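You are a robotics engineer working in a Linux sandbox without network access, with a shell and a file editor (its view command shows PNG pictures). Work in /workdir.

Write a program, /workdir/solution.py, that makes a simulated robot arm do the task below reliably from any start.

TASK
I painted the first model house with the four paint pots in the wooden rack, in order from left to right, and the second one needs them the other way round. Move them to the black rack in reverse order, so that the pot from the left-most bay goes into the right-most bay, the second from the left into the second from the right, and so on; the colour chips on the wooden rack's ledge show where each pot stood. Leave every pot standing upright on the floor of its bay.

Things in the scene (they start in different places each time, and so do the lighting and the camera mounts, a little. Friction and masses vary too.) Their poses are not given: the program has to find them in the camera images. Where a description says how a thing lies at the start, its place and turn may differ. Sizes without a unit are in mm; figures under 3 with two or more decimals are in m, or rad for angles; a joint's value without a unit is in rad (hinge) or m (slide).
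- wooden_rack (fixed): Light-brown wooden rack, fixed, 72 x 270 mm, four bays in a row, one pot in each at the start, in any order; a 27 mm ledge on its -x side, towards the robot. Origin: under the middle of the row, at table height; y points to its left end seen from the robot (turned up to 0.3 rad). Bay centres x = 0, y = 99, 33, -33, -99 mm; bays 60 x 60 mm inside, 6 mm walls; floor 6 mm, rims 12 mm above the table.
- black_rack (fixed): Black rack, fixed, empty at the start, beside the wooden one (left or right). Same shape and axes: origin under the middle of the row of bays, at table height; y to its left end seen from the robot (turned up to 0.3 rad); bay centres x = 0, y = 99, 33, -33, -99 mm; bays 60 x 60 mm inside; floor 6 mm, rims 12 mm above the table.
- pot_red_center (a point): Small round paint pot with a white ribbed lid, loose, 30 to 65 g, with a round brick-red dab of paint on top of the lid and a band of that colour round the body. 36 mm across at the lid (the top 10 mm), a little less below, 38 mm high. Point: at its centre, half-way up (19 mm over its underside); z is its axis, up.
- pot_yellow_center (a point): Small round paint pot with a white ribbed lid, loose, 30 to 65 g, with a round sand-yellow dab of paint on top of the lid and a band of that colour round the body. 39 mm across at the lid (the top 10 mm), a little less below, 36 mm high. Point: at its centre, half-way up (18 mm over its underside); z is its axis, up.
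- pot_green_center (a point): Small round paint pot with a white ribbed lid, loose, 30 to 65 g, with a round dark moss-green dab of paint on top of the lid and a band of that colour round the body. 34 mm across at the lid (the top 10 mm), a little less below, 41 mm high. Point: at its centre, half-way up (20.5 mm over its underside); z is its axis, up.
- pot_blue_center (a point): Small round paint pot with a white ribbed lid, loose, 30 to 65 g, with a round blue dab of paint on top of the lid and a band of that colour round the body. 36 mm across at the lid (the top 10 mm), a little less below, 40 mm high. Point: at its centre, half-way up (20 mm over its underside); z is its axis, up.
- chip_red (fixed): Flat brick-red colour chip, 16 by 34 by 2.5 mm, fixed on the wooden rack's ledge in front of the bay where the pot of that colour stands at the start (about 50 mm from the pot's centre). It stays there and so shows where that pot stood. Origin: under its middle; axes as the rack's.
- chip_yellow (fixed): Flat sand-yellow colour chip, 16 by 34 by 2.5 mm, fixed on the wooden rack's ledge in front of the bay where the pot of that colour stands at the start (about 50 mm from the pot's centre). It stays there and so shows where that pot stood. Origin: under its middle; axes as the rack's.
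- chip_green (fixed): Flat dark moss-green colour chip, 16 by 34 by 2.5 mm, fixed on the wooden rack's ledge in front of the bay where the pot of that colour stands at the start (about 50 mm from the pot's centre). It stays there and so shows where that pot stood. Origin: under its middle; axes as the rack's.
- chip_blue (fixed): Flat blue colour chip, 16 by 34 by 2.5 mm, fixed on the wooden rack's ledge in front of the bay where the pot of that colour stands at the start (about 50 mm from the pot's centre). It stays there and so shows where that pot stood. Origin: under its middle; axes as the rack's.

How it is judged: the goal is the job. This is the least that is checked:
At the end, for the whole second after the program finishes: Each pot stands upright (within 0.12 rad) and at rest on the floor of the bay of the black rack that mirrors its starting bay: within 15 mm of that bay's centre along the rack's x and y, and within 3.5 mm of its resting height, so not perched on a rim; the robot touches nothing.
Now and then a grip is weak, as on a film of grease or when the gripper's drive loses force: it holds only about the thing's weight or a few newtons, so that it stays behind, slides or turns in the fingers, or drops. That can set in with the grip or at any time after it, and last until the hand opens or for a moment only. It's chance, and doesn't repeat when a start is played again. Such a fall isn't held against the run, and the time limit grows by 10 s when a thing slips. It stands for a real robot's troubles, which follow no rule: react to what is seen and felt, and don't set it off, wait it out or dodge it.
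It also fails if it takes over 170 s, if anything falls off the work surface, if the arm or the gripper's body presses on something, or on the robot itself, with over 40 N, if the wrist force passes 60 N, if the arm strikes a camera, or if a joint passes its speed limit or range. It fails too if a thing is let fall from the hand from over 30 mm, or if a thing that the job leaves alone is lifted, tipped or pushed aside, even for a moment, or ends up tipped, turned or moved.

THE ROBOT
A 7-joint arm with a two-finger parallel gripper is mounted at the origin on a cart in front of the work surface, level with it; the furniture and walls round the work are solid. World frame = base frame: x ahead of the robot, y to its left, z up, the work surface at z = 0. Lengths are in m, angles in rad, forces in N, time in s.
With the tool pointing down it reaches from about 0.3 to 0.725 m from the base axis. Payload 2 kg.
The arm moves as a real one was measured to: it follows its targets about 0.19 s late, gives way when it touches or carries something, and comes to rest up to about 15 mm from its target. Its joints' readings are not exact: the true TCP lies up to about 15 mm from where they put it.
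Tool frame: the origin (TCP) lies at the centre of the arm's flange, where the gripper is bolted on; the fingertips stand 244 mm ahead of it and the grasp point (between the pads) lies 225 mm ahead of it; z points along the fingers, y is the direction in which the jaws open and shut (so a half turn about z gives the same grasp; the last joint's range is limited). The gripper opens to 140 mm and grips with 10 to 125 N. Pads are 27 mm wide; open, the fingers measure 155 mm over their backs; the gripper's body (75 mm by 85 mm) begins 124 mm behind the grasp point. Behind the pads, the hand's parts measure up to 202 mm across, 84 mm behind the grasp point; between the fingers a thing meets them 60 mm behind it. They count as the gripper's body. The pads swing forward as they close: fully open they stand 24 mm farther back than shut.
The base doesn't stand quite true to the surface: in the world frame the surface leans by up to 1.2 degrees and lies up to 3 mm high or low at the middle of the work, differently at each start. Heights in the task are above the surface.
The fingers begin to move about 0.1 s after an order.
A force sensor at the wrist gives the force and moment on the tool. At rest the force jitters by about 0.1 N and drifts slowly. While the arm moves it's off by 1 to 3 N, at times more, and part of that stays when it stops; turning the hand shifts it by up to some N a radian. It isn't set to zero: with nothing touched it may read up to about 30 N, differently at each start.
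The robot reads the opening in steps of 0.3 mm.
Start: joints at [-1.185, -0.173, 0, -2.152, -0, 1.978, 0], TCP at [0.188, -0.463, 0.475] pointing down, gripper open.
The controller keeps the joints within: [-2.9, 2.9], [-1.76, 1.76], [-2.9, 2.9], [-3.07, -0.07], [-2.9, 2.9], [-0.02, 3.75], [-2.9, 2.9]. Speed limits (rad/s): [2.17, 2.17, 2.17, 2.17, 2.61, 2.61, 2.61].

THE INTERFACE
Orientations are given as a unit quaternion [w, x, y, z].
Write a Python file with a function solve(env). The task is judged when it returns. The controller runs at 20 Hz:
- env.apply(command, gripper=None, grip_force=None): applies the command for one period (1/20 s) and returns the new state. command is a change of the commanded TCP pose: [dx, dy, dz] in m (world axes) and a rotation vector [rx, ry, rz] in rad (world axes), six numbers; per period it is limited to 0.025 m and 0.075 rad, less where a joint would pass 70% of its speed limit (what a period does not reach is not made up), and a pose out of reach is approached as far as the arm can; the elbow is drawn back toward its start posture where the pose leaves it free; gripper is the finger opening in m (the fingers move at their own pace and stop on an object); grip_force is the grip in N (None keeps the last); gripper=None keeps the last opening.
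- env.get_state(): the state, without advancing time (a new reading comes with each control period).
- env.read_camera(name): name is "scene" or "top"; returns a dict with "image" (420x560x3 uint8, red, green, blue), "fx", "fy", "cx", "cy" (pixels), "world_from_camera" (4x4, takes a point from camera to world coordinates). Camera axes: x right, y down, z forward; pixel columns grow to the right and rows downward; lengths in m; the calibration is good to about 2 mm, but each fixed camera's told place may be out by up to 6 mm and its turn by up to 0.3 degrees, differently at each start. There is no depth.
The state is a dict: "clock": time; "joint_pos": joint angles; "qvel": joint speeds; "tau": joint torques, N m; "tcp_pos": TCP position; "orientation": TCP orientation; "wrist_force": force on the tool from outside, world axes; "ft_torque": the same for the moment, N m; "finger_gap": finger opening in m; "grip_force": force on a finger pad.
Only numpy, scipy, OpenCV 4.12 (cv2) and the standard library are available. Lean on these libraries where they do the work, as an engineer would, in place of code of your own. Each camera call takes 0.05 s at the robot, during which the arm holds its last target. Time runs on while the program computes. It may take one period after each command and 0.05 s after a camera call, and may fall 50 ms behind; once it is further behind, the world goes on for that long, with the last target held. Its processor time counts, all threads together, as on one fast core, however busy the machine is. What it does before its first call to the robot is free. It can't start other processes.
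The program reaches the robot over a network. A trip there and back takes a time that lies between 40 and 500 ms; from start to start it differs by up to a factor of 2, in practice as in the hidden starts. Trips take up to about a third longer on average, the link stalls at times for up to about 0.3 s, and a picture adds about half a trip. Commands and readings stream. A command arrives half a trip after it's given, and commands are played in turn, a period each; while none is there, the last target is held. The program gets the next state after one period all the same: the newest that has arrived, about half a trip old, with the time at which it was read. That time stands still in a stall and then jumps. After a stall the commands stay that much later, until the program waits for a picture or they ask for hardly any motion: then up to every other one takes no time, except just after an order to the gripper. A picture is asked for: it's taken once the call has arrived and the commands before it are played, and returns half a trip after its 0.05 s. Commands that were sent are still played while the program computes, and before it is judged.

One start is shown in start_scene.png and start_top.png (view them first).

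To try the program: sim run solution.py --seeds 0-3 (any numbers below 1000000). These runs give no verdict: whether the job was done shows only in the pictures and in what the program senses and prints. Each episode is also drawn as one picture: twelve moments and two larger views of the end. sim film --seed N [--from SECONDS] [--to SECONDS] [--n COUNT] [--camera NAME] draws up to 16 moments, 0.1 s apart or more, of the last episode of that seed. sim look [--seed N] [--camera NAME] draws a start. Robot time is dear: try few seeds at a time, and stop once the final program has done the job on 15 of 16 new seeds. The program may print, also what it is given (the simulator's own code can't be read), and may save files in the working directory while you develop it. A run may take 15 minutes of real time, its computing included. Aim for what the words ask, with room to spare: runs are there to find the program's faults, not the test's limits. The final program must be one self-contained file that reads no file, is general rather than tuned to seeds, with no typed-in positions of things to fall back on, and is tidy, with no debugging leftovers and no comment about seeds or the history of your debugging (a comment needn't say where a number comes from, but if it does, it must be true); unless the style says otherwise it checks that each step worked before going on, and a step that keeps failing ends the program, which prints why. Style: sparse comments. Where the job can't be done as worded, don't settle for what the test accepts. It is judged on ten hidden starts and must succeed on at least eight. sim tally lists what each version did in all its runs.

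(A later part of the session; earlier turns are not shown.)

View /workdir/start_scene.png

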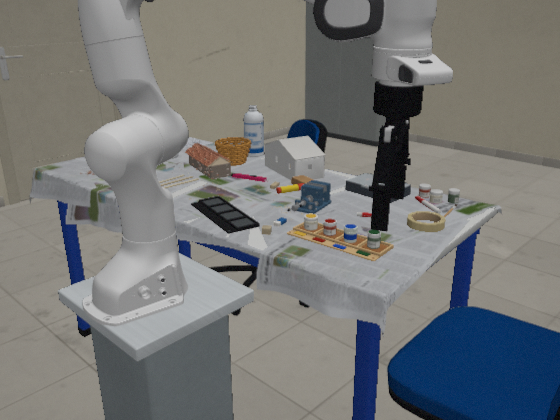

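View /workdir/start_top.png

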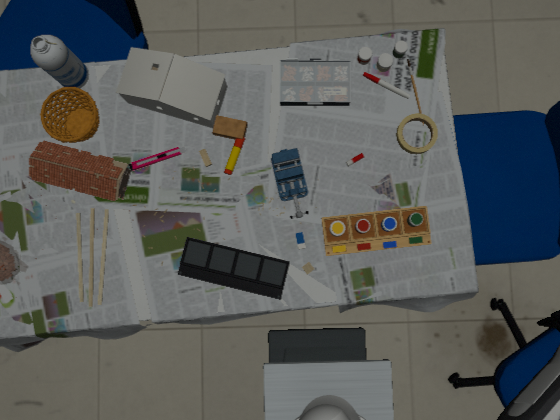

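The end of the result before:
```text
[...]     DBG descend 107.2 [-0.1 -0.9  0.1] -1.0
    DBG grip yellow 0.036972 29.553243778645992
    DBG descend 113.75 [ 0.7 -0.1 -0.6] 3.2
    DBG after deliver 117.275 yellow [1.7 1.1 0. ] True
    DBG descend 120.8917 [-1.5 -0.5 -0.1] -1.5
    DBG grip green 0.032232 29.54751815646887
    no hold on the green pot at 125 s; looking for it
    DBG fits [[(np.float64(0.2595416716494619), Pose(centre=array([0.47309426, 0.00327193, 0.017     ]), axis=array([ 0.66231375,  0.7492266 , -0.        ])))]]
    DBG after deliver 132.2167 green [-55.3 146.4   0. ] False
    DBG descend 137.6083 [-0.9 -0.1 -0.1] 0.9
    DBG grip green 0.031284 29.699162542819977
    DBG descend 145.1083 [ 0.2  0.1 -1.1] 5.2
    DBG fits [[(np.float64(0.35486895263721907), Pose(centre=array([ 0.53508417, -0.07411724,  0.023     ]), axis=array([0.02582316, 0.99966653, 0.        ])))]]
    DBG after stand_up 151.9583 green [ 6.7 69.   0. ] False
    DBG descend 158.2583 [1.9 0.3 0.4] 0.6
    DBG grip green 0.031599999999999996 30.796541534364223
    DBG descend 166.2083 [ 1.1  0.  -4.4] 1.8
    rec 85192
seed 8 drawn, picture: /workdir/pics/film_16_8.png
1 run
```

```bash
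cd /workdir; cp dev/rec_85192.pkl dev/rec_D.pkl; python3 - <<'E'
import pickle,cv2,numpy as np
log,pics=pickle.load(open('dev/rec_D.pkl','rb'))
T=[cv2.convertScaleAbs(min((p for p in pics if p[0]=='top'),key=lambda p:abs(p[2]['clock']-t))[1]['image'][170:300,160:450,::-1],alpha=1.5) for t in(22.9,103.7,132)]
cv2.imwrite('m.png',cv2.resize(np.vstack(T),None,fx=4,fy=4,interpolation=cv2.INTER_CUBIC))
print([(round(s['clock'],1),abs(s['qvel']).argmax()) for _,_,s in log if abs(s['qvel']).max()>1.35])
E
python3 dev/v6.py dev/rec_D.pkl; sim tally | tail -4
```

View /workdir/m.png

```text
[(62.2, np.int64(6)), (62.2, np.int64(6)), (62.2, np.int64(6)), (62.3, np.int64(6)), (62.4, np.int64(6)), (62.4, np.int64(6)), (62.5, np.int64(6)), (62.5, np.int64(6)), (62.6, np.int64(6)), (62.6, np.int64(6)), (62.7, np.int64(6)), (62.7, np.int64(6)), (62.8, np.int64(6)), (62.8, np.int64(6)), (62.9, np.int64(6)), (62.9, np.int64(6)), (63.0, np.int64(6)), (63.0, np.int64(6)), (153.8, np.int64(6)), (153.8, np.int64(6)), (153.8, np.int64(6)), (153.9, np.int64(6)), (154.0, np.int64(6)), (154.0, np.int64(6)), (154.1, np.int64(6)), (154.1, np.int64(6)), (154.1, np.int64(6)), (154.2, np.int64(6)), (154.2, np.int64(6)), (154.3, np.int64(6)), (154.4, np.int64(6)), (154.4, np.int64(6))]
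dev/rec_D.pkl 21 78.85 [-1.39 -0.72 -0.5  -2.88 -0.91  1.72 -0.39] [ 0.44  0.57  1.93 -1.88  0.83  3.08  2.44]
version 9, dev/runf.py: 1 runs, on seeds 5; peak wrist force 11 N, highest fall 4 mm, largest shift of a thing to be left alone 0 mm
version 10, dev/runf.py: 1 runs, on seeds 5; peak wrist force 11 N, highest fall 710 mm, largest shift of a thing to be left alone 0 mm
version 11, dev/runf.py: 1 runs, on seeds 8; peak wrist force 4 N, highest fall 26 mm, largest shift of a thing to be left alone 0 mm
The program as it stands hasn't run.
```

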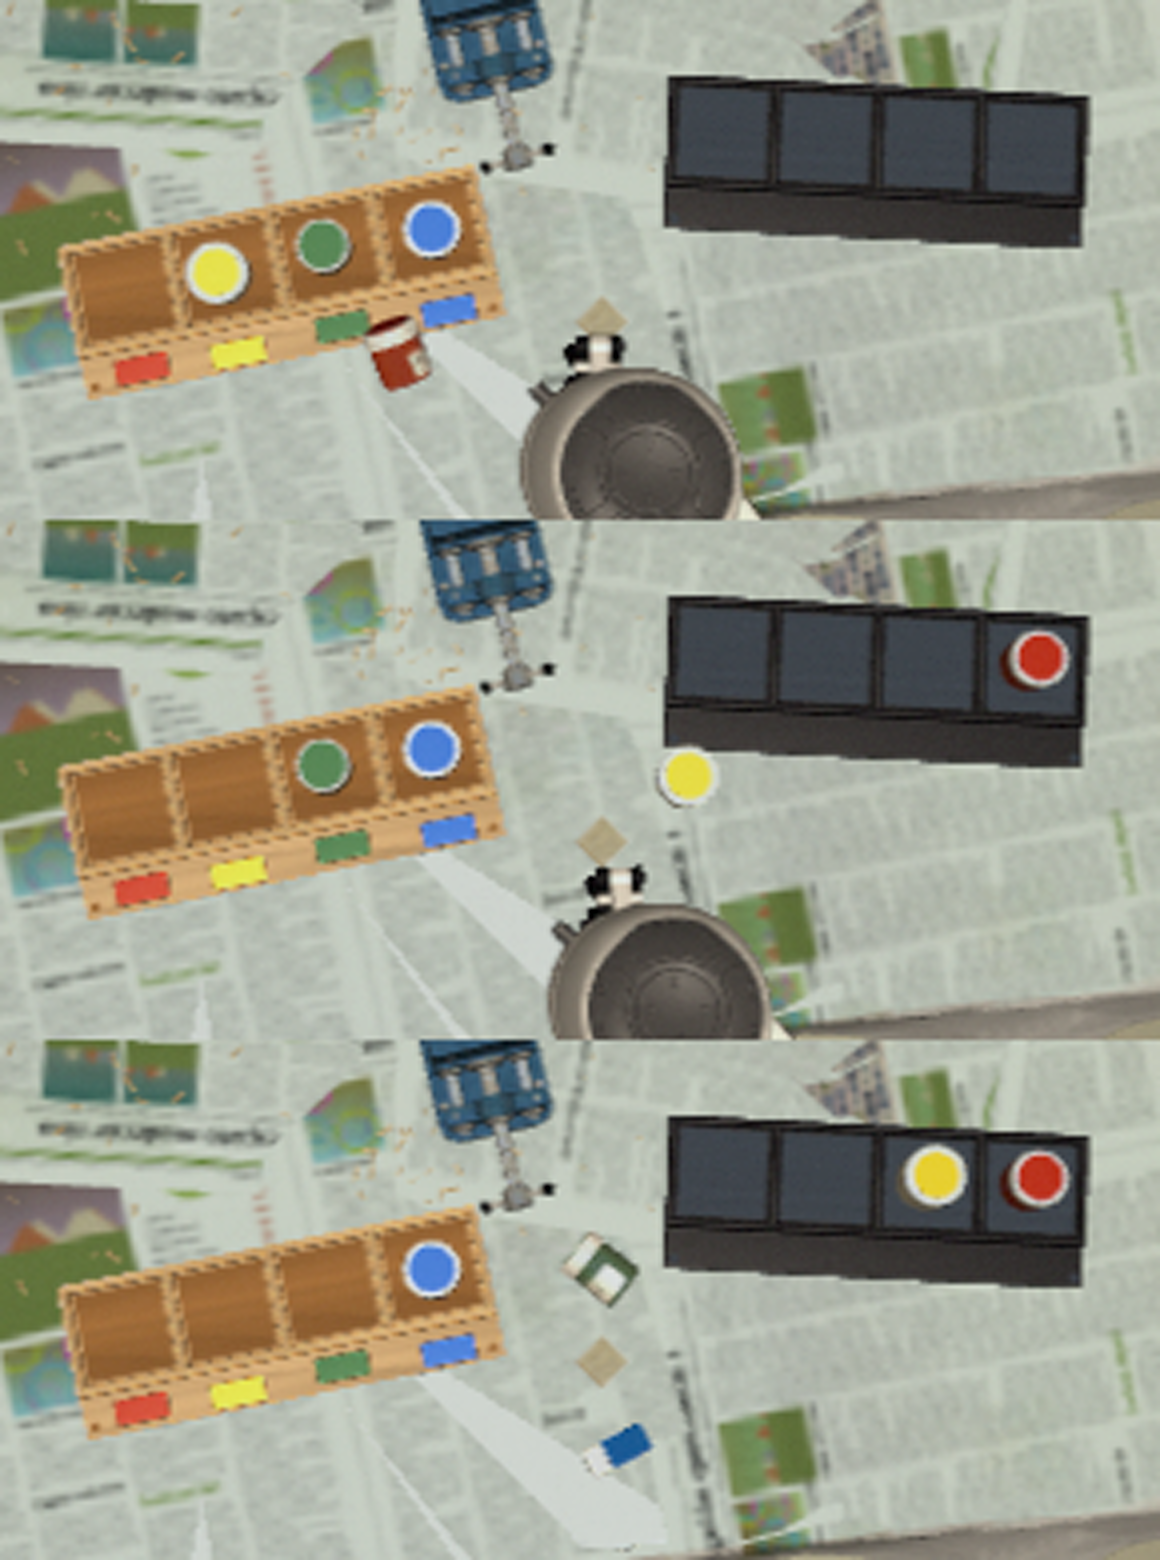

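```bash
cd /workdir; python3 dev/v5.py D 0 170 | awk -F'[][]' '{split($6,a," "); if (a[3]>0.75) print}'; python3 dev/v5.py D 5 13
sed -i 's/out\[pot.name\].append(.*/dv=sample(view.value,m+.5*radius*CIRCLE[None,:,:2]);out[pot.name].append([min(sz)\/radius,max(sz)\/radius,np.percentile(bd,25),dv.std()\/dv.mean(),dv.mean()])/; s/(w.covers(p) or b.covers(p))/(.3<p[0]<.6 and -.35<p[1]<.48)/; s/>1.1\*radius and max(sz)<2.4/>1.05*radius and max(sz)<1.7/; s/  for k,v in out.items():.*/  for k,v in out.items():\n    v=np.array(v);v=v[v[:,2]>.4];print(f,k,np.sort(v[:,3]).round(3)[-3:],v[:,4].min().round(2),v[:,4].max().round(2))/' dev/t4.py; python3 dev/t4.py | sort -k2,2
```

```text
10.3 0.0051 0.035 [-0.  2. -4.] [0.02 0.   0.02] [-0.13 -0.38  0.76 -2.81  0.34  2.97  0.15] 1.21
10.9 0.0042 0.035 [-1. -0. -2.] [0.01 0.   0.01] [-0.41 -0.4   1.07 -2.64  0.16  2.72  0.71] 0.97
11.4 0.0031 0.035 [-4. -2. -3.] [-0.01 -0.01  0.  ] [-0.65 -0.34  1.3  -2.46  0.02  2.5   1.16] 0.85
11.9 0.002 0.035 [-0. -4. -3.] [ 0.01 -0.01  0.01] [-1.02 -0.25  1.64 -2.3   0.01  2.35  1.49] 0.66
12.4 0.0009 0.035 [-1. -7.  2.] [0.04 0.01 0.01] [-1.2  -0.33  1.78 -2.19  0.25  2.23  1.63] 0.46
12.9 0.0007 0.029 [-2. -6.  1.] [ 0.03 -0.    0.01] [-1.25 -0.43  1.79 -2.15  0.44  2.17  1.82] 0.44
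13.3 0.0006 0.0 [ 3. -3.  1.] [0.02 0.   0.03] [-1.25 -0.48  1.77 -2.15  0.58  2.17  2.03] 0.3
13.9 0.0029 0.0 [ 3. -2.  2.] [0.02 0.   0.02] [-1.24 -0.49  1.76 -2.16  0.61  2.17  2.08] 0.07
14.4 0.0021 0.0 [-2. -1.  6.] [ 0.01  0.02 -0.  ] [-1.29 -0.53  1.84 -2.18  0.67  2.19  2.07] 0.11
14.9 0.002 0.0 [-4. -5.  4.] [ 0.01  0.02 -0.01] [-1.35 -0.57  1.88 -2.18  0.72  2.21  2.03] 0.11
15.4 0.0001 0.0 [-5. -4.  6.] [ 0.01  0.02 -0.01] [-1.38 -0.61  1.92 -2.17  0.77  2.22  2.  ] 0.1
15.8 0.0 0.0 [-4. -4.  4.] [ 0.01  0.02 -0.01] [-1.39 -0.64  1.93 -2.16  0.8   2.22  1.98] 0.03
16.4 0.0 0.0 [-3. -3.  3.] [ 0.01  0.02 -0.01] [-1.39 -0.65  1.93 -2.15  0.82  2.22  1.98] 0.03
16.9 0.0021 0.0 [-3. -3.  3.] [ 0.01  0.01 -0.01] [-1.39 -0.66  1.93 -2.15  0.83  2.22  1.97] 0.02
17.4 0.0046 0.001 [ 2. -3. -1.] [ 0.01  0.   -0.01] [-1.38 -0.66  1.91 -2.15  0.83  2.22  1.97] 0.13
17.9 0.0057 0.002 [ 9.  1. -2.] [ 0.01 -0.01  0.  ] [-1.25 -0.66  1.8  -2.2   0.82  2.2   1.97] 0.44
18.4 0.0085 0.004 [16.  6.  0.] [-0.    0.01  0.01] [-1.   -0.6   1.64 -2.36  0.79  2.22  2.  ] 0.61
18.9 0.0085 0.004 [ 1. 15.  3.] [-0.01 -0.   -0.02] [-0.83 -0.52  1.43 -2.52  0.7   2.31  1.96] 0.44
19.4 0.0 0.0 [ 2. 11.  4.] [-0.    0.   -0.03] [-0.78 -0.4   1.19 -2.62  0.55  2.38  1.83] 0.51
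19.9 0.0 0.0 [ 3. -5.  3.] [ 0.01  0.01 -0.02] [-0.71 -0.31  0.96 -2.66  0.41  2.43  1.74] 0.27
20.4 0.0 0.0 [ 2. -2.  3.] [0.01 0.01 0.01] [-0.59 -0.28  0.84 -2.67  0.34  2.44  1.77] 0.25
5.1 0.0 0.0 [ 1. -1.  0.] [0.   0.01 0.  ] [-0.53  0.09  0.29 -2.4  -0.12  3.03  0.09] 0.1
6.6 0.0134 0.028 [ 1.  1. -0.] [-0.    0.01  0.  ] [-0.47  0.09  0.23 -2.4  -0.12  3.03  0.09] 0.05
7.1 0.0138 0.026 [13.  6. -6.] [0.02 0.01 0.01] [-0.36  0.03  0.32 -2.5   0.14  3.07 -0.14] 0.9
7.6 0.0062 0.011 [11. 11. -5.] [0.01 0.02 0.01] [-0.02 -0.15  0.31 -2.69  0.45  3.08 -0.38] 0.72
8.1 0.0 0.0 [ 9.  6. -3.] [-0.01  0.01  0.01] [ 0.24 -0.32  0.3  -2.86  0.52  3.08 -0.39] 0.19
9.4 0.0006 0.003 [ 7.  1. -2.] [-0.01  0.01  0.01] [ 0.25 -0.34  0.3  -2.88  0.52  3.08 -0.39] 0.0
9.9 0.0058 0.035 [ 6.  2. -3.] [-0.    0.01 -0.  ] [ 0.24 -0.34  0.32 -2.88  0.52  3.08 -0.36] 0.43
10.3 0.0051 0.035 [-0.  2. -4.] [0.02 0.   0.02] [-0.13 -0.38  0.76 -2.81  0.34  2.97  0.15] 1.21
10.9 0.0042 0.035 [-1. -0. -2.] [0.01 0.   0.01] [-0.41 -0.4   1.07 -2.64  0.16  2.72  0.71] 0.97
11.4 0.0031 0.035 [-4. -2. -3.] [-0.01 -0.01  0.  ] [-0.65 -0.34  1.3  -2.46  0.02  2.5   1.16] 0.85
11.9 0.002 0.035 [-0. -4. -3.] [ 0.01 -0.01  0.01] [-1.02 -0.25  1.64 -2.3   0.01  2.35  1.49] 0.66
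12.4 0.0009 0.035 [-1. -7.  2.] [0.04 0.01 0.01] [-1.2  -0.33  1.78 -2.19  0.25  2.23  1.63] 0.46
12.9 0.0007 0.029 [-2. -6.  1.] [ 0.03 -0.    0.01] [-1.25 -0.43  1.79 -2.15  0.44  2.17  1.82] 0.44
max step 0.022224978799210295
dev/rec_12256.pkl blue [0.003 0.003 0.003] 1.15 1.19
dev/rec_17471.pkl blue [0.003 0.003 0.004] 1.04 1.07
dev/rec_41208.pkl blue [0.002 0.002 0.004] 1.08 1.15
dev/rec_48227.pkl blue [0.003 0.004 0.004] 1.09 1.1
dev/rec_75810.pkl blue [0.004 0.004 0.004] 1.18 1.19
dev/rec_85192.pkl blue [0.004 0.004 0.004] 1.22 1.23
dev/rec_92145.pkl blue [0.003 0.004 0.004] 1.21 1.24
dev/rec_A.pkl blue [0.002 0.002 0.002] 1.23 1.24
dev/rec_B.pkl blue [0.002 0.002 0.002] 1.23 1.24
dev/rec_C.pkl blue [0.003 0.004 0.004] 1.21 1.24
dev/rec_D.pkl blue [0.004 0.004 0.004] 1.22 1.23
dev/rec_12256.pkl green [0.006 0.007 0.007] 0.62 0.66
dev/rec_17471.pkl green [0.008 0.009 0.009] 0.48 0.52
dev/rec_41208.pkl green [0.008 0.009 0.01 ] 0.51 0.64
dev/rec_48227.pkl green [0.007 0.008 0.009] 0.62 0.63
dev/rec_75810.pkl green [0.01  0.011 0.012] 0.59 0.62
dev/rec_85192.pkl green [0.007 0.007 0.008] 0.71 0.72
dev/rec_92145.pkl green [0.006 0.008 0.009] 0.69 0.78
dev/rec_A.pkl green [0.005] 0.78 0.78
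dev/rec_B.pkl green [0.007 0.007 0.008] 0.68 0.78
dev/rec_C.pkl green [0.006 0.008 0.009] 0.69 0.78
dev/rec_D.pkl green [0.007 0.007 0.008] 0.71 0.72
dev/rec_12256.pkl red [0.003 0.003 0.003] 1.1 1.14
dev/rec_17471.pkl red [0.003 0.003 0.004] 0.87 0.9
dev/rec_41208.pkl red [0.004 0.004 0.004] 0.85 0.98
dev/rec_48227.pkl red [0.004 0.004] 0.95 0.96
dev/rec_75810.pkl red [0.004 0.004 0.004] 1.06 1.06
dev/rec_85192.pkl red [0.004 0.005 0.047] 0.8 1.15
dev/rec_92145.pkl red [0.004 0.004 0.004] 1.19 1.21
dev/rec_A.pkl red [0.004 0.004 0.004] 1.2 1.21
dev/rec_B.pkl red [0.004 0.004 0.004] 1.2 1.21
dev/rec_C.pkl red [0.004 0.004 0.004] 1.19 1.21
dev/rec_D.pkl red [0.004 0.005 0.047] 0.8 1.15
dev/rec_12256.pkl yellow [0.002 0.003 0.003] 1.26 1.27
dev/rec_17471.pkl yellow [0.002 0.002 0.002] 1.27 1.27
dev/rec_41208.pkl yellow [0.003 0.003 0.069] 1.12 1.38
dev/rec_48227.pkl yellow [0.002 0.002 0.002] 1.26 1.27
dev/rec_75810.pkl yellow [0.003 0.003 0.003] 1.36 1.38
dev/rec_85192.pkl yellow [0.003 0.003 0.003] 1.25 1.26
dev/rec_92145.pkl yellow [0.003 0.003 0.003] 1.25 1.26
dev/rec_A.pkl yellow [0.003 0.003 0.003] 1.25 1.26
dev/rec_B.pkl yellow [0.002 0.002 0.003] 1.25 1.26
dev/rec_C.pkl yellow [0.003 0.003 0.003] 1.25 1.26
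dev/rec_D.pkl yellow [0.003 0.003 0.003] 1.25 1.26
```

```bash
cd /workdir; PYTHONPATH=dev python3 - <<'E'
from ed import *
import ed
between("        filled = sample","            lids.append",'''        shading = sample(view.value, middle + 0.48 * radius * CIRCLE[None, :, :2])
        if np.percentile(border, 25) > 0.45 and shading.std() < 0.028 * shading.mean():
''')
rep("middle of round dabs","middle of flat, round dabs")
rep("        tries = Counter()\n","        arm.move([(arm.target, FAST)], arm.sent_angles[0], lean=0.0)\n        tries = Counter()\n")
rep("return abs(self.arm.gap - pot.width) < 0.008","return self.arm.gap > pot.width - 0.01")
between("            # Fallen and stray","            step = ","            pot = min(waiting, key=self.precedence)\n")
rep("    def run(self):",'''    def precedence(self, pot):
        """Pots whose bay is free go first, and of those the stray ones, which may be in the way."""
        blocked = self.room_at(pot, self.goals[pot]) < 0.045
        return blocked, self.is_standing(pot) and self.wooden.covers(self.poses[pot].centre)

    def run(self):''')
between('        print("black rack, left',"\n\ndef solve",'''        print("black rack, left to right:", ", ".join(
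            f"{pot.name} ({1000 * np.linalg.norm(self.miss(pot)):.0f} mm off centre)"
            for pot in reversed(self.pots)))
''')
between("            if done and step ==","        print(\"black",'''            if done and step == self.deliver:
                self.learn_aim(pot)
''')
rep("    def precedence",'''    def learn_aim(self, pot):
        if self.is_standing(pot) and np.linalg.norm(self.miss(pot)) < 0.02:
            self.aim_off = (self.aim_off - 0.35 * self.miss(pot)).clip(-0.008, 0.008)

    def precedence''')
between("CELL = ","def sample","")
rep("RACK_CORNERS = np",'''GRID = np.stack(np.meshgrid(np.arange(0.24, 0.78, 0.003), np.arange(-0.62, 0.62, 0.003), 0.0,
                            indexing="ij"), axis=-1)[:, :, 0]
RACK_CORNERS = np''')
rep("GRASP_HEIGHT = 0.02\nTRAVEL_HEIGHT = 0.09\nCARRY_HEIGHT = 0.031\n","GRASP_HEIGHT = 0.02\nTRAVEL_HEIGHT = 0.09\nCARRY_HEIGHT = 0.031  # of the pot's underside\n")
ed.s="".join(l for l in ed.s.splitlines(True) if "DBG" not in l)
save()
E
cat solution.py
```

```text
"""Move four paint pots from the wooden rack to the black rack in reverse order.

Places are kept as the top camera sees them, with z measured from the surface.
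The arm is tied to that frame by sighting its fingertips beside each rack.
"""
from collections import Counter, namedtuple
from itertools import product

import cv2
import numpy as np
from scipy import ndimage, optimize
from scipy.spatial.transform import Rotation

PERIOD = 0.05
UP = np.array([0.0, 0.0, 1.0])
TOOL_LENGTH = 0.244
NEAREST_REACH, FARTHEST_REACH = 0.31, 0.725

BAY_Y = (0.099, 0.033, -0.033, -0.099)
FLOOR = 0.006
RIM = 0.012

FAST, CARRY, MEDIUM, SLOW = 0.35, 0.17, 0.13, 0.06
TURN_SPEED, SWING_SPEED = 0.7, 0.55
GRIP_FORCE = 30
TOUCH_FORCE, BUMP_FORCE = 3, 8
OPEN_GAP = 0.072
GRASP_HEIGHT = 0.02
TRAVEL_HEIGHT = 0.09
CARRY_HEIGHT = 0.031  # of the pot's underside
CLUTTER_HEIGHT = 0.11
LANE_X = -0.09
PLACE_TOLERANCE = 0.009
MAX_TRIES = 5

Pot = namedtuple("Pot", "name width height coloured_jar hue hue_span saturation", defaults=[None])
POTS = (
    Pot("red", 0.036, 0.038, True, 6, 14),
    Pot("yellow", 0.039, 0.036, False, 52, 14),
    Pot("green", 0.034, 0.041, True, 132, 36),
    Pot("blue", 0.036, 0.040, False, 220, 24),
)
Pose = namedtuple("Pose", "centre axis")


class Failure(Exception):
    pass


def box(xs, ys, zs):
    return np.array(list(product(xs, ys, zs)))


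def heading(yaw):
    return np.array([np.cos(yaw), np.sin(yaw), 0.0])


def bearing(vector):
    return np.arctan2(vector[1], vector[0])


def level_distance(a, b):
    return np.linalg.norm((a - b)[:2])


def at_height(point, z):
    return np.array([point[0], point[1], z])


def hue_gap(a, b):
    gap = abs(a - b)
    return np.minimum(gap, 360 - gap)


CIRCLE = np.array([heading(angle) for angle in np.linspace(0, 2 * np.pi, 24, endpoint=False)])
GRID = np.stack(np.meshgrid(np.arange(0.24, 0.78, 0.003), np.arange(-0.62, 0.62, 0.003), 0.0,
                            indexing="ij"), axis=-1)[:, :, 0]
RACK_CORNERS = np.vstack([
    box((-0.036, 0.036), (-0.135, 0.135), (0, RIM)),
    box((-0.063, -0.036), (-0.135, 0.135), (0, FLOOR)),
])
SHUT_FINGER_CORNERS = box((-0.0135, 0.0135), (-0.0075, 0.0075), (-0.06, 0))


class Rack:
    def __init__(self, x, y, yaw):
        self.origin = np.array([x, y, 0.0])
        self.yaw = yaw
        self.turn = Rotation.from_rotvec(yaw * UP)

    def world(self, points):
        return self.turn.apply(points) + self.origin

    def local(self, points):
        return self.turn.apply(points - self.origin, inverse=True)

    def bay(self, index):
        return self.world([0, BAY_Y[index], FLOOR])

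    def covers(self, points):
        x, y, _ = self.local(points).T
        return (x > -0.063) & (x < 0.036) & (abs(y) < 0.135)


class View:
    """One picture with its camera model, white-balanced on the paper in the camera's first picture."""

    def __init__(self, reading, white=None):
        self.focal = np.array([reading["fx"], reading["fy"]])
        self.centre = np.array([reading["cx"], reading["cy"]])
        pose = np.asarray(reading["world_from_camera"])
        self.axes, self.eye = pose[:3, :3], pose[:3, 3]
        if white is None:
            white = np.percentile(self.plan(reading["image"], 0)[::3, ::3], 70, axis=(0, 1))
        self.white = white
        self.rgb = reading["image"].astype(np.float32) / white.astype(np.float32)
        self.hue, self.saturation, self.value = cv2.split(cv2.cvtColor(self.rgb, cv2.COLOR_RGB2HSV))

    def project(self, points):
        local = (points - self.eye) @ self.axes
        return local[..., :2] / local[..., 2:] * self.focal + self.centre

    def back_project(self, pixel, z):
        ray = self.axes @ np.append((pixel - self.centre) / self.focal, 1)
        return self.eye + ray * (z - self.eye[2]) / ray[2]

    def plan(self, channel, z):
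        return sample(channel, self.project(GRID + z * UP))

    def tint(self, hue, span, saturation, value=0.2):
        return ((hue_gap(self.hue, hue) <= span) & (self.saturation > saturation)
                & (self.value > value))

    def woodiness(self):
        warmth = self.rgb[..., 0] - self.rgb[..., 2]
        return np.clip(warmth / 0.5, 0, 1) * self.tint(34, 22, 0.1)

    def blackness(self):
        chroma = self.value * self.saturation
        return np.clip((0.95 - self.value - chroma) / 0.7, 0, 1)


def sample(channel, pixels):
    return cv2.remap(np.ascontiguousarray(channel, np.float32), pixels.astype(np.float32), None,
                     cv2.INTER_LINEAR, borderMode=cv2.BORDER_REPLICATE)


def outline(view, corners):
    """Pixels along a convex solid's silhouette, and their outward normals."""
    hull = cv2.convexHull(view.project(corners).astype(np.float32))[:, 0]
    sides = np.roll(hull, -1, axis=0) - hull
    lengths = np.linalg.norm(sides, axis=1)
    ends = np.cumsum(lengths)
    along = (np.arange(200) + 0.5) / 200 * ends[-1]
    side = np.searchsorted(ends, along)
    tangents = sides[side] / lengths[side, None]
    pixels = hull[side] + tangents * (along - (ends - lengths)[side])[:, None]
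    return pixels, tangents[:, ::-1] * [1, -1]


def edge_contrast(channel, pixels, normals):
    return (sample(channel, pixels - normals) - sample(channel, pixels + normals)).mean(axis=-1)


def align(channel, pixels, normals, reach):
    """The pixel shift that best lays an outline on a bright shape, and its contrast."""
    channel = cv2.GaussianBlur(channel, (0, 0), 0.7)
    best = np.zeros(2)
    for span, step in ((reach, 1.0), (1.0, 0.1)):
        steps = np.arange(-span, span + step / 2, step)
        shifts = best + np.array(list(product(steps, steps)))
        scores = edge_contrast(channel, pixels + shifts[:, None], normals)
        best = shifts[scores.argmax()]
    return best, scores.max()


def find_rack(view, channel, name):
    plan = view.plan(channel, FLOOR)
    half = 56
    patch = GRID[:2 * half + 1, :2 * half + 1] - GRID[half, half]
    matches = []
    for yaw in np.arange(-0.4, 0.41, 0.04):
        inside = Rack(0, 0, yaw).covers(patch.reshape(-1, 3)).reshape(patch.shape[:2])
        around = ndimage.binary_dilation(inside, iterations=4) & ~inside
        template = (inside / inside.sum() - around / around.sum()).astype(np.float32)
        _, score, _, (col, row) = cv2.minMaxLoc(
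            cv2.filter2D(plan, -1, template, borderType=cv2.BORDER_CONSTANT))
        matches.append((score, *GRID[row, col, :2], yaw))
    score, *guess = max(matches)
    if score < 0.3:
        raise Failure(f"the {name} rack can't be seen")

    smooth = cv2.GaussianBlur(channel, (0, 0), 0.7)

    def cost(params):
        corners = Rack(*params[:3]).world(RACK_CORNERS * params[3])
        pixels, normals = outline(view, corners)
        return -edge_contrast(smooth, pixels[None], normals)[0]

    simplex = [*guess, 1.0] + np.vstack([np.zeros(4), np.diag([0.003, 0.003, 0.02, -0.02])])
    fit = optimize.minimize(cost, simplex[0], method="Nelder-Mead",
                            options={"initial_simplex": simplex})
    return Rack(*fit.x[:3])


def read_order(view, rack):
    """The pots from left to right, each with its colour as it looks in this light."""
    colours = []
    for index in range(len(BAY_Y)):
        col, row = view.project(rack.bay(index) + 0.039 * UP).round().astype(int)
        patch = np.median(view.rgb[row - 2:row + 3, col - 2:col + 3], axis=(0, 1))
        colours.append(cv2.cvtColor(patch[None, None], cv2.COLOR_RGB2HSV)[0, 0])
    misfit = np.array([[hue_gap(colour[0], pot.hue) for pot in POTS] for colour in colours])
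    bays, kinds = optimize.linear_sum_assignment(misfit)
    if misfit[bays, kinds].max() > 50:
        raise Failure("the wooden rack doesn't show the four colours")
    return [POTS[kind]._replace(hue=colour[0], saturation=colour[1])
            for kind, colour in zip(kinds, colours)]


def find_lids(view, pot):
    """Pixels at the middle of flat, round dabs of the pot's colour that have a white border."""
    mask = view.tint(pot.hue, pot.hue_span, 0.55 * pot.saturation).astype(np.uint8)
    mask = cv2.morphologyEx(mask, cv2.MORPH_OPEN, cv2.getStructuringElement(cv2.MORPH_ELLIPSE, (5, 5)))
    radius = pot.width / 2 * view.focal[0] / (view.eye[2] - pot.height)
    whiteness = view.rgb.min(axis=2)
    lids = []
    for contour in cv2.findContours(mask, cv2.RETR_LIST, cv2.CHAIN_APPROX_NONE)[0]:
        if len(contour) < 16:
            continue
        middle, size, _ = cv2.fitEllipse(contour)
        if not (1.05 * radius < min(size) and max(size) < 1.7 * radius):
            continue
        border = sample(whiteness, middle + 0.88 * radius * CIRCLE[None, :, :2])
        shading = sample(view.value, middle + 0.48 * radius * CIRCLE[None, :, :2])
        if np.percentile(border, 25) > 0.45 and shading.std() < 0.028 * shading.mean():
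            lids.append(np.array(middle))
    return lids


def standing_mask(view, pot, centre):
    rims = np.vstack([centre + (pot.width / 2 + 0.003) * CIRCLE + side * pot.height / 2 * UP for side in (-1, 1)])
    hull = cv2.convexHull(view.project(rims).round().astype(np.int32))
    return cv2.fillConvexPoly(np.zeros(view.value.shape, np.uint8), hull, 1) > 0


def likeness(view, pot, pose, shift):
    """How well a picture shows paint and white where a pot in this pose has them."""
    strength = np.clip(1.5 * view.saturation / pot.saturation - 0.2, 0, 1)
    paint = view.tint(pot.hue, pot.hue_span + 8, 0, value=0.08) * strength
    white = np.clip(view.rgb.min(axis=2), 0, 1.2)
    spokes = Rotation.align_vectors(pose.axis, UP)[0].apply(CIRCLE)
    radius, half = pot.width / 2, pot.height / 2
    sight = (view.eye - pose.centre) / np.linalg.norm(view.eye - pose.centre)

    def ring(channel, level, size):
        points = pose.centre + level * pose.axis + size * spokes
        return sample(channel, view.project(points)[None] + shift)[0]

    def belt(channel, levels):
        facing = np.clip(spokes @ sight - 0.3, 0, 1)
        return np.mean([ring(channel, level, radius) * facing for level in levels])

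    def face(side):
        facing = np.clip(side * pose.axis @ sight - 0.15, 0, 1)
        return facing * (ring(paint, side * half, 0.45 * radius).mean() - 0.4)

    lid, jar = half - np.array([0.002, 0.005, 0.008]), np.linspace(0.002 - half, half - 0.012, 8)
    return (face(1) + face(-1) * (1 if pot.coloured_jar else -0.5)
            + 2 * belt(paint, jar) + 2 * belt(white - 0.5 - paint, lid))


def lying_axis(view, rectangle):
    """The direction of a lying pot's axis, up to sign: the side along which its stripes alternate."""
    middle, _, angle = rectangle
    sides = np.array([heading(np.radians(angle + turn))[:2] for turn in (0, 90)])
    steps = np.arange(-4.0, 4.1)
    patch = sample(view.rgb, middle + np.stack(np.meshgrid(steps, steps, indexing="ij"), axis=-1) @ sides)
    stripes = [abs(np.diff(patch.mean(axis=other), axis=0)).sum() for other in (1, 0)]
    along = view.back_project(middle + sides[np.argmax(stripes)], 0) - view.back_project(np.array(middle), 0)
    return heading(bearing(along))


def find_fingertips(view, empty, tip, turn):
    """The pixel of the shut fingers' tip, searched for round its supposed place."""
    pixels, normals = outline(view, tip + turn.apply(SHUT_FINGER_CORNERS))
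    expected = view.project(tip)
    back = view.project(tip - turn.apply(0.035 * UP)) - expected
    bare = (pixels - expected) @ back < back @ back
    darkening = np.clip(1 - view.value / np.maximum(empty.value, 1), 0, 1)
    shift, contrast = align(darkening, pixels[bare], normals[bare], 12)
    return expected + shift if contrast > 0.33 else None


def hand_turn(yaw, lean):
    """The hand pointing down with its jaws along `yaw`, then leant about the jaws' axis."""
    jaws = -heading(yaw)
    down = Rotation.from_matrix(np.column_stack([np.cross(jaws, -UP), jaws, -UP]))
    return Rotation.from_rotvec(lean * jaws) * down


def jaw_yaw(yaw, point):
    """Of the two equivalent jaw directions, one that keeps the last joint in range."""
    lowest = bearing(point) - 1.15
    return lowest + (yaw - lowest) % np.pi


def arc(start, end):
    """Legs that swing round the base, slowly enough for the elbow to stay up."""
    a, b = (np.array([np.hypot(*point[:2]), bearing(point), point[2]]) for point in (start, end))
    points = [radius * heading(angle) + z * UP for radius, angle, z in np.linspace(a, b, 9)]
    least_span = abs(b[1] - a[1]) / 8 / SWING_SPEED + 1e-6
    lengths = np.linalg.norm(np.diff(points, axis=0), axis=1)
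    return list(zip(points[1:], np.clip(lengths / least_span, SLOW, FAST)))


class Arm:
    """Moves the fingertips; positions are corrected by the two sightings once they are made."""

    def __init__(self, env):
        self.env = env
        self.state = env.get_state()
        self.sent_tip = self.raw_tip
        self.sent_angles = np.array([bearing(self.turn.apply([0, -1, 0])), 0.0])
        self.sightings = []
        self.history = []
        self.trips = []
        self.whites = {}

    @property
    def turn(self):
        return Rotation.from_quat(np.roll(self.state["orientation"], -1))

    @property
    def raw_tip(self):
        return self.state["tcp_pos"] + self.turn.apply(TOOL_LENGTH * UP)

    @property
    def tip(self):
        raw = self.raw_tip
        return raw + self.offset(raw)

    @property
    def target(self):
        return self.sent_tip + self.offset(self.sent_tip)

    @property
    def gap(self):
        return self.state["finger_gap"]

    @property
    def lag(self):
        """The time from giving a command to reading its effect."""
        return np.median(self.trips) + 0.27

    def offset(self, point):
        if not self.sightings:
            return np.zeros(3)
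        (a, offset_a), (b, offset_b) = self.sightings
        share = (point - a) @ (b - a) / ((b - a) @ (b - a))
        return offset_a + np.clip(share, -0.4, 1.4) * (offset_b - offset_a)

    def send(self, tip, angles, gap=None):
        new, old = hand_turn(*angles), hand_turn(*self.sent_angles)
        shift = tip - self.sent_tip + TOOL_LENGTH * (old.apply(UP) - new.apply(UP))
        twist = (new * old.inv()).as_rotvec()
        self.state = self.env.apply(np.r_[shift, twist], gripper=gap, grip_force=GRIP_FORCE)
        self.sent_tip, self.sent_angles = tip, angles
        self.history.append(tip)

    def hold(self, gap=None):
        self.send(self.sent_tip, self.sent_angles, gap)

    def move(self, legs, yaw=None, lean=0.0, gap=None, abort=None):
        """Follow (point, speed) legs with rounded corners; False if `abort` cut it short."""
        angles = self.sent_angles if yaw is None else np.array([yaw, lean])
        points = np.array([self.sent_tip] + [point - self.offset(point) for point, _ in legs])
        steps = np.diff(points, axis=0)
        level = np.linalg.norm(steps[:, :2], axis=1) ** 2 + 1e-9
        turns = np.outer(level / level.sum(), angles - self.sent_angles)
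        spans = np.maximum(np.linalg.norm(steps, axis=1) / [speed for _, speed in legs],
< truncated lines 382-491 >
...im_off = np.zeros(3)

    def register_scene(self, rack, channel):
        """The pixel shift that makes the scene camera agree with the top one at a rack."""
        shift, contrast = align(channel, *outline(self.scene, rack.world(RACK_CORNERS)), 12)
        if contrast < 0.1:
            raise Failure("the scene camera can't see both racks")
        return shift

    def sighting_spots(self, rack):
        """Places near a rack, best first, that both cameras see against a light background."""
        spots = rack.world(box(np.linspace(-0.12, 0.12, 13), np.linspace(-0.16, 0.16, 17), [0.13]))
        reach = np.linalg.norm(spots[:, :2], axis=1)
        rays = spots - self.scene.eye
        past_shoulder = abs(np.cross(spots, rays)[:, 2]) / np.linalg.norm(rays[:, :2], axis=1)
        spots = spots[(reach > 0.5) & (reach < 0.68) & (past_shoulder > 0.18)]
        score = -4 * np.linalg.norm((spots - rack.origin)[:, :2], axis=1)
        for view in (self.top, self.scene):
            light = cv2.blur(np.clip(3 * view.value - 1.2, 0, 1), (21, 21))
            score += 2 * sample(light, view.project(spots)[None])[0]
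        chosen = []
        for spot in spots[np.argsort(-score)]:
            if all(level_distance(spot, other) > 0.05 for other in chosen):
                chosen.append(spot)
        return chosen[:MAX_TRIES]

    def sight_fingertips(self, rack):
        """Triangulate the fingertips by a rack; returns the place and the joint readings' error."""
        arm = self.arm
        scene_shift = self.scene_shifts[rack]
        for spot in self.sighting_spots(rack):
            # Leaning outwards brings the fingertips out from under the wrist.
            arm.move(arc(arm.target, spot), bearing(spot) + np.pi / 2, lean=0.55)
            arm.settle()
            top, scene = arm.look("top"), arm.look("scene")
            tip = arm.raw_tip
            above = find_fingertips(top, self.top, tip, arm.turn)
            aside = find_fingertips(scene, self.scene, tip, arm.turn)
            if above is None or aside is None:
                continue
            fit = optimize.least_squares(
                lambda p: np.r_[top.project(p) - above, scene.project(p) + scene_shift - aside], tip)
            if abs(fit.fun).max() < 1.2:
                return fit.x, fit.x - tip
        raise Failure("the fingertips can't be made out in both cameras")

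    def rack_at(self, point):
        return next((rack for rack in self.racks if rack.covers(point)), None)

    def ground(self, point):
        return FLOOR if self.rack_at(point) else 0.0

    def standing_pots_mask(self):
        mask = np.zeros(self.top.value.shape, bool)
        for pot, pose in self.poses.items():
            if pose:
                mask |= standing_mask(self.top, pot, pose.centre)
        return mask

    def find_standing(self, view, pot):
        change = abs(view.rgb - self.top.rgb).max(axis=2)
        for pixel in find_lids(view, pot):
            ground = self.ground(view.back_project(pixel, FLOOR + pot.height))
            centre = view.back_project(pixel, ground + pot.height) - pot.height / 2 * UP
            is_new = sample(change, pixel + 4 * CIRCLE[None, :, :2]).mean() > 0.1
            if is_new or self.wooden.covers(centre):
                return Pose(centre, UP)
        return None

    def find_strays(self, view):
        """Outlines of pot-sized things that weren't there at the start and aren't standing pots."""
        bare = self.top.rgb.copy()
        floor = ndimage.binary_dilation(self.first_places) & ~self.first_places
        bare[self.first_places] = np.median(bare[floor], axis=0)
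        changed = abs(view.rgb - bare).max(axis=2) > np.where(self.first_places, 0.2, 0.07)
        changed &= ~self.standing_pots_mask() & ~(self.first_places & view.tint(30, 10, 0.4))
        blobs = ndimage.binary_fill_holes(ndimage.binary_closing(changed, np.ones((3, 3))))
        blobs = ndimage.binary_opening(blobs).astype(np.uint8)
        scale = view.eye[2] / view.focal[0]
        strays = []
        for contour in cv2.findContours(blobs, cv2.RETR_EXTERNAL, cv2.CHAIN_APPROX_NONE)[0]:
            middle, size, _ = cv2.minAreaRect(contour)
            ahead = view.back_project(np.array(middle), 0)[0] > GRID[0, 0, 0]
            if ahead and 0.022 < min(size) * scale and max(size) * scale < 0.06:
                strays.append(contour)
        return strays

    def fallen_poses(self, view, pot, contour):
        """The ways a pot could lie on its side, or stand on its lid, within an outline."""
        rectangle = cv2.minAreaRect(contour)
        pixel = np.array(rectangle[0])
        ground = self.ground(view.back_project(pixel, pot.width / 2))
        is_round = cv2.contourArea(cv2.convexHull(contour)) < 0.85 * np.prod(rectangle[1])
        if is_round:
            return [Pose(view.back_project(pixel, ground + pot.height / 2), -UP)]
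        centre, axis = view.back_project(pixel, ground + pot.width / 2), lying_axis(view, rectangle)
        return [Pose(centre, axis), Pose(centre, -axis)]

    def find_fallen(self, top, scene):
        missing = [pot for pot in self.pots if not self.poses[pot]]
        strays = self.find_strays(top)
        if len(strays) < len(missing):
            raise Failure("can't find every pot; missing: " + ", ".join(pot.name for pot in missing))

        def score(pot, pose):
            rack = min(self.racks, key=lambda rack: level_distance(rack.origin, pose.centre))
            return likeness(top, pot, pose, 0) + likeness(scene, pot, pose, self.scene_shifts[rack])

        fits = [[max(((score(pot, pose), pose) for pose in self.fallen_poses(top, pot, contour)),
                     key=lambda fit: fit[0]) for contour in strays] for pot in missing]
        pairs = optimize.linear_sum_assignment([[fit[0] for fit in row] for row in fits], maximize=True)
        return {missing[row]: fits[row][column][1] for row, column in zip(*pairs)}

    def survey(self):
        """Draw the arm back out of the picture and find every pot."""
        arm = self.arm
        height = CLUTTER_HEIGHT if self.among_clutter(arm.tip) or abs(arm.sent_angles[1]) > 0.1 else TRAVEL_HEIGHT
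        between = np.array([NEAREST_REACH, (self.wooden.origin[1] + self.black.origin[1]) / 2, CLUTTER_HEIGHT])
        arm.move([(at_height(arm.tip, height), MEDIUM), *arc(at_height(arm.tip, height), between)], yaw=0.0)
        top = arm.look("top")
        self.poses = {pot: self.find_standing(top, pot) for pot in self.pots}
        if all(self.poses.values()):
            return
        place, yaw = self.aside
        arm.move(arc(between, place), yaw)
        top, scene = arm.look("top"), arm.look("scene")
        self.poses = {pot: self.find_standing(top, pot) for pot in self.pots}
        if not all(self.poses.values()):
            self.poses.update(self.find_fallen(top, scene))

    def holds(self, pot):
        return self.arm.gap > pot.width - 0.01

    def grip(self, pot, tip, yaw, lean=0.0):
        arm = self.arm
        if not NEAREST_REACH - 0.03 < np.linalg.norm(tip[:2]) < FARTHEST_REACH:
            raise Failure(f"the {pot.name} pot is out of reach")
        height = CLUTTER_HEIGHT if self.among_clutter(tip) or lean else TRAVEL_HEIGHT
        arm.move(arc(arm.target, at_height(tip, height)), jaw_yaw(yaw, tip), lean, gap=OPEN_GAP)
        free = arm.state["wrist_force"][2]
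        if not arm.move([(tip + 0.03 * UP, MEDIUM)], abort=lambda: arm.state["wrist_force"][2] - free > BUMP_FORCE):
            return False
        if abs(arm.descend(tip, 0.03)).max() > 0.008:
            return False
        arm.set_gap(pot.width - 0.02)
        return self.holds(pot) and arm.state["grip_force"] > GRIP_FORCE / 4

    def room_at(self, pot, point):
        return min(level_distance(point, pose.centre) for other, pose in self.poses.items() if other != pot)

    def clearest_yaw(self, pot):
        """The jaw direction for a standing pot that keeps the fingers off whatever is round it."""
        centre = self.poses[pot].centre
        usual = (self.rack_at(centre) or self.black).yaw

        def cost(yaw):
            spots = centre + Rotation.from_rotvec(yaw * UP).apply(
                box((-0.045, -0.03, 0.03, 0.045), (-0.015, 0, 0.015), [0]))
            crowding = sum(max(0.0, 0.032 - self.room_at(pot, spot)) for spot in spots)
            coloured = sample(self.top.saturation, self.top.project(spots)[None])[0] > 0.25
            things = np.sum(coloured & ~self.wooden.covers(spots) & ~self.black.covers(spots))
            return 500 * crowding + things + abs(yaw - usual)

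        return min(usual + np.arange(-5, 7) * np.pi / 12, key=cost)

    def among_clutter(self, point):
        return not self.rack_at(point) and point[0] > self.route(point, point)[0][0] + 0.03

    def route(self, start, goal):
        """Points on a lane in front of both racks, which keeps clear of the pots in them."""
        corners = np.array([rack.world([LANE_X, y, 0]) for rack in self.racks for y in (-0.135, 0.135)])
        corners = corners[np.argsort(corners[:, 1])]

        def entry(point):
            rack = self.rack_at(point)
            if rack:
                return rack.world([LANE_X, rack.local(point)[1], 0])
            return np.array([np.interp(point[1], corners[:, 1], corners[:, 0]), point[1], 0])

        first, last = entry(start), entry(goal)
        passed = [corner for corner in corners if (corner[1] - first[1]) * (last[1] - corner[1]) > 0]
        return [first, *sorted(passed, key=lambda corner: abs(corner[1] - first[1])), last]

    def carry(self, pot, start, end, yaw):
        """Take the held pot from one fingertip position to just over another in a bay."""
        hold_height = end[2] - FLOOR
        height = CARRY_HEIGHT + hold_height
        legs = [(at_height(start, height), SLOW)]
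        if level_distance(start, end) > 0.04:
            route = self.route(start, end)
            if self.among_clutter(start):
                legs += [(at_height(point, CLUTTER_HEIGHT + hold_height), MEDIUM) for point in (start, route[0])]
            legs += [(at_height(route[0], height), MEDIUM)]
            legs += [(at_height(point, height), CARRY) for point in route[1:]]
        legs += [(at_height(end, height), MEDIUM)]
        return self.arm.move(legs, jaw_yaw(yaw, end), abort=lambda: not self.holds(pot))

    def set_down(self, pot, tip):
        arm = self.arm
        arm.settle()
        if not self.holds(pot):
            return False
        arm.descend(tip, 0.018, overshoot=0.006)
        held = self.holds(pot)
        arm.set_gap(OPEN_GAP)
        return held

    def transfer(self, pot, start, start_yaw, end, end_yaw):
        if not (self.grip(pot, start, start_yaw) and self.carry(pot, start, end, end_yaw)):
            return False
        return self.set_down(pot, end)

    def deliver(self, pot):
        centre = self.poses[pot].centre
        end = self.goals[pot] + self.aim_off + (GRASP_HEIGHT - self.ground(centre)) * UP
        return self.transfer(pot, at_height(centre, GRASP_HEIGHT), self.clearest_yaw(pot), end, self.black.yaw)

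    def free_bay(self, pot):
        """A bay with no other pot in or next to it, if possible close by and away from the racks' ends."""
        def cost(bay):
            return (level_distance(bay, self.poses[pot].centre)
                    + 2 * level_distance(bay, self.rack_at(bay).origin)
                    - 20 * min(self.room_at(pot, bay), 0.11))

        return min((rack.bay(index) for rack in self.racks for index in range(len(BAY_Y))), key=cost)

    def stand_up(self, pot):
        """Lay a fallen pot square to the arm in a free bay; once there, give it a quarter turn."""
        arm = self.arm
        centre, axis = self.poses[pot]
        bay = self.free_bay(pot)
        on_lid = axis[2] < -0.5
        across = bearing(centre) if on_lid else jaw_yaw(bearing(axis) + np.pi / 2, centre)
        if level_distance(bay, centre) > 0.03 or abs(across - bearing(bay)) > 0.45:
            start = centre - 0.007 * UP
            end = bay + (start[2] - self.ground(centre)) * UP
            return self.transfer(pot, start, across, end, bearing(bay))
        lean = np.copysign(np.pi / 4, np.cross(heading(across), axis)[2])
        start, end = centre + 0.003 * axis, bay + (pot.height / 2 + 0.003) * UP
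        if not self.grip(pot, start, across, lean):
            return False
        arm.move([(start + 0.025 * UP, SLOW)])
        arm.move([(end + 0.025 * UP, SLOW)], bearing(bay), -lean, abort=lambda: not self.holds(pot))
        return self.set_down(pot, end)

    def miss(self, pot):
        return at_height(self.poses[pot].centre - self.goals[pot], 0)

    def is_standing(self, pot):
        return self.poses[pot].axis[2] > 0.5

    def is_placed(self, pot):
        miss = self.black.turn.apply(self.miss(pot), inverse=True)
        return self.is_standing(pot) and abs(miss).max() < PLACE_TOLERANCE

    def learn_aim(self, pot):
        if self.is_standing(pot) and np.linalg.norm(self.miss(pot)) < 0.02:
            self.aim_off = (self.aim_off - 0.35 * self.miss(pot)).clip(-0.008, 0.008)

    def precedence(self, pot):
        """Pots whose bay is free go first, and of those the stray ones, which may be in the way."""
        blocked = self.room_at(pot, self.goals[pot]) < 0.045
        return blocked, self.is_standing(pot) and self.wooden.covers(self.poses[pot].centre)

    def run(self):
        arm = self.arm
        print("wooden rack, left to right:", ", ".join(pot.name for pot in self.pots))
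        nearest_first = sorted(self.racks, key=lambda rack: level_distance(rack.origin, arm.tip))
        arm.sightings = [self.sight_fingertips(rack) for rack in nearest_first]
        arm.move([(arm.target, FAST)], arm.sent_angles[0], lean=0.0)
        tries = Counter()
        while waiting := [pot for pot in self.pots if not self.is_placed(pot)]:
            pot = min(waiting, key=self.precedence)
            step = self.deliver if self.is_standing(pot) else self.stand_up
            tries[pot, step] += 1
            if tries[pot, step] > MAX_TRIES:
                trouble = "isn't in its bay" if self.is_standing(pot) else "lies on its side"
                raise Failure(f"the {pot.name} pot still {trouble} after {MAX_TRIES} tries")
            done = step(pot)
            if not done:
                print(f"no hold on the {pot.name} pot at {arm.state['clock']:.0f} s; looking for it")
                arm.settle()
                arm.set_gap(OPEN_GAP)
            self.survey()
            if done and step == self.deliver:
                self.learn_aim(pot)
        print("black rack, left to right:", ", ".join(
            f"{pot.name} ({1000 * np.linalg.norm(self.miss(pot)):.0f} mm off centre)"
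            for pot in reversed(self.pots)))


def solve(env):
    try:
        Job(env).run()
    except Failure as failure:
        print("stopped:", failure)
```

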